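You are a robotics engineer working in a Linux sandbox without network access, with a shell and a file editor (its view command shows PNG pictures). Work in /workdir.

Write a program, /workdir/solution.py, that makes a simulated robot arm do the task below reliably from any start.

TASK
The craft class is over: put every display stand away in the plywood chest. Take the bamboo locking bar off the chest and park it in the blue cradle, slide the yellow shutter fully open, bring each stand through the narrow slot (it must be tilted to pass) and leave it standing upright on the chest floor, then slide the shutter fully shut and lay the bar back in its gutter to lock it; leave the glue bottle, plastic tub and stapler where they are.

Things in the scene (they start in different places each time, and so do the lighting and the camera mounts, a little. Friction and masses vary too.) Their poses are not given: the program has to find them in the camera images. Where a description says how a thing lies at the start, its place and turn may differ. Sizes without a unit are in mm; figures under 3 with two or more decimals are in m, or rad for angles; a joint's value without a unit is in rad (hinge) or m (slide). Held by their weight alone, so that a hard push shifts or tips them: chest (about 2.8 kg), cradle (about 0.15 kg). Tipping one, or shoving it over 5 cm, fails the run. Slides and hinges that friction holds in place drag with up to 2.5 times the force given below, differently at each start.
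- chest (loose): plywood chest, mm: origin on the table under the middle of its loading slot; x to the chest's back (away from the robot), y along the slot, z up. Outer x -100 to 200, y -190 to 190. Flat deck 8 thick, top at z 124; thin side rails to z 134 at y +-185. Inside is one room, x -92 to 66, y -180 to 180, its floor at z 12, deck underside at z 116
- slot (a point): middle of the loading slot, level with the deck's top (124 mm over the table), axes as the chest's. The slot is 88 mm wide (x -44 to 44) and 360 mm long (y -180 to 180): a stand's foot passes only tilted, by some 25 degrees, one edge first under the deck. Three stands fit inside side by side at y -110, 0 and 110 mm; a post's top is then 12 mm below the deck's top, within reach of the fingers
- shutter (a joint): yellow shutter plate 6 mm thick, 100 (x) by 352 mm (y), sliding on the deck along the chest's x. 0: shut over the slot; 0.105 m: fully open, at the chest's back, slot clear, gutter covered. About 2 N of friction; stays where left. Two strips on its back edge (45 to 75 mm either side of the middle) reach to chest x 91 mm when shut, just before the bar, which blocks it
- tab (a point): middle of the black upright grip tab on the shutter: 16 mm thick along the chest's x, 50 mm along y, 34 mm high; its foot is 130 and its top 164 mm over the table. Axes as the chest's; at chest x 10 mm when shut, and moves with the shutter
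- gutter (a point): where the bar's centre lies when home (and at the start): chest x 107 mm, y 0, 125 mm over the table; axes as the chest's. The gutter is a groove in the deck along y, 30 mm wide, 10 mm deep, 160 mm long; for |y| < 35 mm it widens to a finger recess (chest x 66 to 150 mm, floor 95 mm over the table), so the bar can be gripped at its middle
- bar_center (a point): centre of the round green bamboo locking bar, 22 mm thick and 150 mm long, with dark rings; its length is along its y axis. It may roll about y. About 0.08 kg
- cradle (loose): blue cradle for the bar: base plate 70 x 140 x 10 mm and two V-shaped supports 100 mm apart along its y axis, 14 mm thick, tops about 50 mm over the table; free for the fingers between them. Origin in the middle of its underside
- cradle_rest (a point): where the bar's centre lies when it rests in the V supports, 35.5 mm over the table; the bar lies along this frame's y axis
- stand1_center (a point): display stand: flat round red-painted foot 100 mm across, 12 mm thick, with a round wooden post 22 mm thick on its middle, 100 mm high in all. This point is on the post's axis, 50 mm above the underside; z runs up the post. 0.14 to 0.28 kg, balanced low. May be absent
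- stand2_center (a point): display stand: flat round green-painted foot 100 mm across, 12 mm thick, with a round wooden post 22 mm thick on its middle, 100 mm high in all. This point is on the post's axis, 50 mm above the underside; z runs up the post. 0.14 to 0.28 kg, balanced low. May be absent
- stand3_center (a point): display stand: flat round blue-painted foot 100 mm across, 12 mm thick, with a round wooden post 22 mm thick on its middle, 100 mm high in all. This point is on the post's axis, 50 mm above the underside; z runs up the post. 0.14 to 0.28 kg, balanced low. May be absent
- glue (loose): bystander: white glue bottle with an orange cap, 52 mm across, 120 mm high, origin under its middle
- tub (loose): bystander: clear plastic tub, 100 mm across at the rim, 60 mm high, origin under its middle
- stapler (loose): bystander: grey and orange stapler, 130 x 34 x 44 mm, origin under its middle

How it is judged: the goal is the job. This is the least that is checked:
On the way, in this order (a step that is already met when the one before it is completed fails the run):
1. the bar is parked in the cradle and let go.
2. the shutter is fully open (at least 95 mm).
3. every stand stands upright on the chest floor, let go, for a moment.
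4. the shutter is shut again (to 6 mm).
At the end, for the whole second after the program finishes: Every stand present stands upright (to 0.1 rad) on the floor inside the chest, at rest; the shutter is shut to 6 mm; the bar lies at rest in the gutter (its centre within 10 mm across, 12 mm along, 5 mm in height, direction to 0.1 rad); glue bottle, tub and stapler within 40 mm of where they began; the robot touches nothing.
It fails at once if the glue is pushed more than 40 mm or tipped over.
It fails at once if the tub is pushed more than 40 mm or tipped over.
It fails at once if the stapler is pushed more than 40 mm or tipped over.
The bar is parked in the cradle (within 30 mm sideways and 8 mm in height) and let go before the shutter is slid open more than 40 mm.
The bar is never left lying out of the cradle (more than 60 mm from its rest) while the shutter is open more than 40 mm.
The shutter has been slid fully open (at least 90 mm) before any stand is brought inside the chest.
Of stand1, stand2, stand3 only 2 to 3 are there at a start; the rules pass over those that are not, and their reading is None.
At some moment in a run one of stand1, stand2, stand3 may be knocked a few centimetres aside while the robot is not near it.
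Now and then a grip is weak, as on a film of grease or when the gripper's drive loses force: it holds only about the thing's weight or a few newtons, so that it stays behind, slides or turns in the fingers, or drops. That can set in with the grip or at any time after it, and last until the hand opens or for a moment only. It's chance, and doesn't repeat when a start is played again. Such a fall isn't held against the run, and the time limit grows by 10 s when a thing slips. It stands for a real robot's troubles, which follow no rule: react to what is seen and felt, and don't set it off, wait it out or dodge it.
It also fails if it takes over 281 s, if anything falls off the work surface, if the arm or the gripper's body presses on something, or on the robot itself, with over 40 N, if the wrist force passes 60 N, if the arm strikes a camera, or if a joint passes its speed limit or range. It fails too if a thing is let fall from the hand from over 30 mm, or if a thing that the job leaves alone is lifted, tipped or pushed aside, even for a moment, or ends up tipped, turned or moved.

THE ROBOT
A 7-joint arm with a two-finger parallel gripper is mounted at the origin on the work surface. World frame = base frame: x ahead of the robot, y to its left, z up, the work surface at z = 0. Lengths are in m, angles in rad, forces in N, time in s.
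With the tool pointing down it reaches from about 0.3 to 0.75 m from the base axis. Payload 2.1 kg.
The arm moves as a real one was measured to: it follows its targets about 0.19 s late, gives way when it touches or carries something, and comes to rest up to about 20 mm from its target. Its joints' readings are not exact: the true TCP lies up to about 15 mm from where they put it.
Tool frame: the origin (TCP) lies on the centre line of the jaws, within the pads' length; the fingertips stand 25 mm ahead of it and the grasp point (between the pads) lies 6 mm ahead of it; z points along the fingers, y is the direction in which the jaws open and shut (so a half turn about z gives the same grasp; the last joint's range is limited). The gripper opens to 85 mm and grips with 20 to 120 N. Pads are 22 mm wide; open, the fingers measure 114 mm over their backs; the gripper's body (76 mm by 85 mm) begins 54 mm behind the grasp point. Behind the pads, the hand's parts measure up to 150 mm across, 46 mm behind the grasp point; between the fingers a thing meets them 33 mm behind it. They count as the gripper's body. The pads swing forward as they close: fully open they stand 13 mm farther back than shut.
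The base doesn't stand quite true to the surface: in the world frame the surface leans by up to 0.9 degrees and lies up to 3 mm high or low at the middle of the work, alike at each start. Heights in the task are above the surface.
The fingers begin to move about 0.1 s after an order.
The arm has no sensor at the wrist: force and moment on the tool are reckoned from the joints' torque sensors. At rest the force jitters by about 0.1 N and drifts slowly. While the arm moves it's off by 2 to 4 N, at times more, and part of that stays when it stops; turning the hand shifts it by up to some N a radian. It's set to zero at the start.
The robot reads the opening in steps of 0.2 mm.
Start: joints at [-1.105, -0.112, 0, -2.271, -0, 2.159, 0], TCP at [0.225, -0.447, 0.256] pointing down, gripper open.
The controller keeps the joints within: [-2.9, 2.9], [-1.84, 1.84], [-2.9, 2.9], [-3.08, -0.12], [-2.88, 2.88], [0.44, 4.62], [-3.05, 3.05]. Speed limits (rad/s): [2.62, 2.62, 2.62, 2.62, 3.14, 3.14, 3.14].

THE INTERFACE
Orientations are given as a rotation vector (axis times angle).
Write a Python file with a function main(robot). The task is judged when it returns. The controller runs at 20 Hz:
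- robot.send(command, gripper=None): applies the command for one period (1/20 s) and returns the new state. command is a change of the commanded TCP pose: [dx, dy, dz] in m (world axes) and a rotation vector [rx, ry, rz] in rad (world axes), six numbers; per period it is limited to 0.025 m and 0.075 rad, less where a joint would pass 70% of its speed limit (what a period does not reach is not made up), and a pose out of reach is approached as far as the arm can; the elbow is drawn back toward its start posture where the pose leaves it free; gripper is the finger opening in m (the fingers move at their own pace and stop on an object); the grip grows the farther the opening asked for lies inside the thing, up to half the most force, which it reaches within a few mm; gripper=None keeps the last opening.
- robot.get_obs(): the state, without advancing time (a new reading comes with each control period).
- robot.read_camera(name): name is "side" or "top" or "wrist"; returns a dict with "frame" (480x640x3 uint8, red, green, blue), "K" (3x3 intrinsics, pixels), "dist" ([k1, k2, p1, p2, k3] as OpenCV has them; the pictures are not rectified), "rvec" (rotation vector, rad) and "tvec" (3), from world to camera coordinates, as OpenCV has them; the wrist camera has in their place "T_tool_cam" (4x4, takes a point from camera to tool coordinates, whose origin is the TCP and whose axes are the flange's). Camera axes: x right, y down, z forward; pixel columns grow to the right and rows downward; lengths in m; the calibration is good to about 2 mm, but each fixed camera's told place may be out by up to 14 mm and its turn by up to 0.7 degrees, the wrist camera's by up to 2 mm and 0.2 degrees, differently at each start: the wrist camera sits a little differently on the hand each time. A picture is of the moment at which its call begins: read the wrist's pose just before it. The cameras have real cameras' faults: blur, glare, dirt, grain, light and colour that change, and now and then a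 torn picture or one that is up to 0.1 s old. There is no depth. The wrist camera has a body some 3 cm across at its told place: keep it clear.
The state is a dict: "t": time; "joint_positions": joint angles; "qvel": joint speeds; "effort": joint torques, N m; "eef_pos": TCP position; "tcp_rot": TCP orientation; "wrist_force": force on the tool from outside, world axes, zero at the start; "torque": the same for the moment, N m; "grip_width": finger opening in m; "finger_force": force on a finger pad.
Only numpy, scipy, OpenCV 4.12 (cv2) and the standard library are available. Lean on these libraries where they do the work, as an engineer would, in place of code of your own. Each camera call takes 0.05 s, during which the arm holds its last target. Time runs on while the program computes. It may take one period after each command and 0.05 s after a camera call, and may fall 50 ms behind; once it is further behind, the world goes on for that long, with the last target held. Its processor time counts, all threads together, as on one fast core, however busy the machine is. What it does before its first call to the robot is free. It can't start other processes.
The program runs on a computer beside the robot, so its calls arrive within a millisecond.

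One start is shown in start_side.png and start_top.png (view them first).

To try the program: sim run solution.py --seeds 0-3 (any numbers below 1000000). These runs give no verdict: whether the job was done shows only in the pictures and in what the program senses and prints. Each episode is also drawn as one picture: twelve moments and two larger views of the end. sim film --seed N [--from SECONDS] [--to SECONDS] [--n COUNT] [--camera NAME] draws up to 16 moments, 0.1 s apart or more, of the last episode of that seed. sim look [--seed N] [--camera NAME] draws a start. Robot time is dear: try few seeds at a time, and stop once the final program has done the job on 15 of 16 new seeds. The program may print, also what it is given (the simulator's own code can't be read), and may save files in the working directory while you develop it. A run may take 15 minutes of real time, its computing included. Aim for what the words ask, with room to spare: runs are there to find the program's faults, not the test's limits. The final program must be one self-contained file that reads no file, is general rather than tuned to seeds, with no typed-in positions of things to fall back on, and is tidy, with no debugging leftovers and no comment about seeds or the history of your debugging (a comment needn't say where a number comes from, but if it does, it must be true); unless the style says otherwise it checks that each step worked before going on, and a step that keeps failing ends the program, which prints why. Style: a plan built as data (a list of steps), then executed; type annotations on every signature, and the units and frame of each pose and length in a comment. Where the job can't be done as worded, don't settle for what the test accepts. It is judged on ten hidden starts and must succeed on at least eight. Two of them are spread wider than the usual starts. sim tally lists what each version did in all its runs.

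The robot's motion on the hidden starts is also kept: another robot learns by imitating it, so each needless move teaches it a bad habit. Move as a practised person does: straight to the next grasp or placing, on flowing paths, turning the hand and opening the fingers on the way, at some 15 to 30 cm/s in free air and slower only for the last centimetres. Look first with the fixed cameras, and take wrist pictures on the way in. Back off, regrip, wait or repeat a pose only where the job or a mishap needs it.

View /workdir/start_side.png

View /workdir/start_top.png

```bash
cd /workdir; ls -la; sim --help; sim run --help; sim film --help; sim look --help; nproc; python3 -V; python3 -c "import scipy,numpy,cv2;print(scipy.__version__,numpy.__version__,cv2.__version__)"; pip list 2>/dev/null
```

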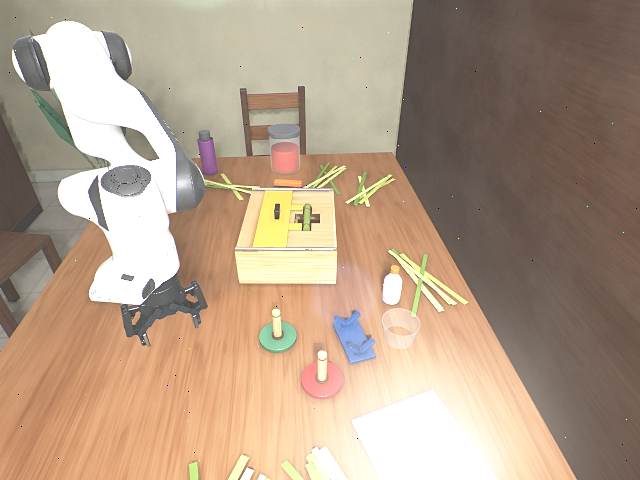

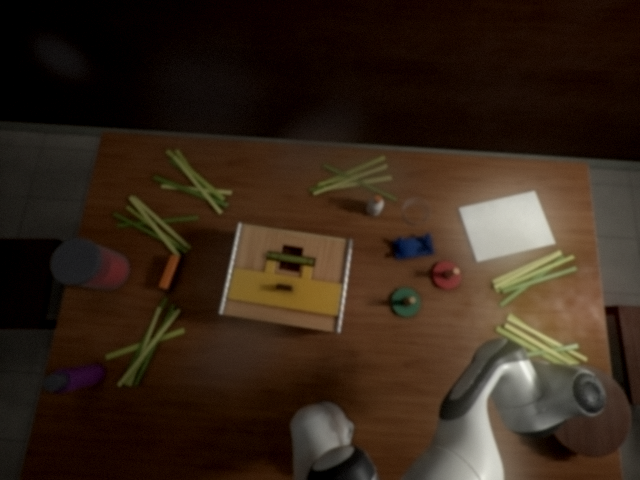

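```text
total 760
drwxr-xr-x  3 agent agent   4096 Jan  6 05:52 .
drwxr-xr-x 23 root  root    4096 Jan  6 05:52 ..
drwxr-xr-x  2 agent agent   4096 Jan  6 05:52 pics
-rw-r--r--  1 agent agent 381224 Jan  1  1970 start_side.png
-rw-r--r--  1 agent agent 379338 Jan  1  1970 start_top.png
usage: sim [-h] {run,look,film,tally} ...

positional arguments:
  {run,look,film,tally}

options:
  -h, --help            show this help message and exit
usage: sim run [-h] [--seeds SEEDS] [--film] program

positional arguments:
  program

options:
  -h, --help     show this help message and exit
  --seeds SEEDS
  --film
usage: sim film [-h] [--seed SEED] [--from START] [--to STOP] [--n N]
                [--camera CAMERA]

options:
  -h, --help       show this help message and exit
  --seed SEED
  --from START
  --to STOP
  --n N
  --camera CAMERA
usage: sim look [-h] [--seed SEED] [--camera CAMERA]

options:
  -h, --help       show this help message and exit
  --seed SEED
  --camera CAMERA
4
Python 3.13.15
1.16.1 2.3.5 4.12.0
```

```bash
cd /workdir; sim tally; for s in 0 1 2 3 4 5; do sim look --seed $s; done; sim look --seed 0 --camera wrist; ls pics
```

```text
no runs yet
picture: /workdir/pics/look_1.png
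picture: /workdir/pics/look_2.png
picture: /workdir/pics/look_3.png
picture: /workdir/pics/look_4.png
picture: /workdir/pics/look_5.png
picture: /workdir/pics/look_6.png
picture: /workdir/pics/look_7.png
look_1.png
look_2.png
look_3.png
look_4.png
look_5.png
look_6.png
look_7.png
```

View /workdir/pics/look_1.png

View /workdir/pics/look_2.png

View /workdir/pics/look_7.png

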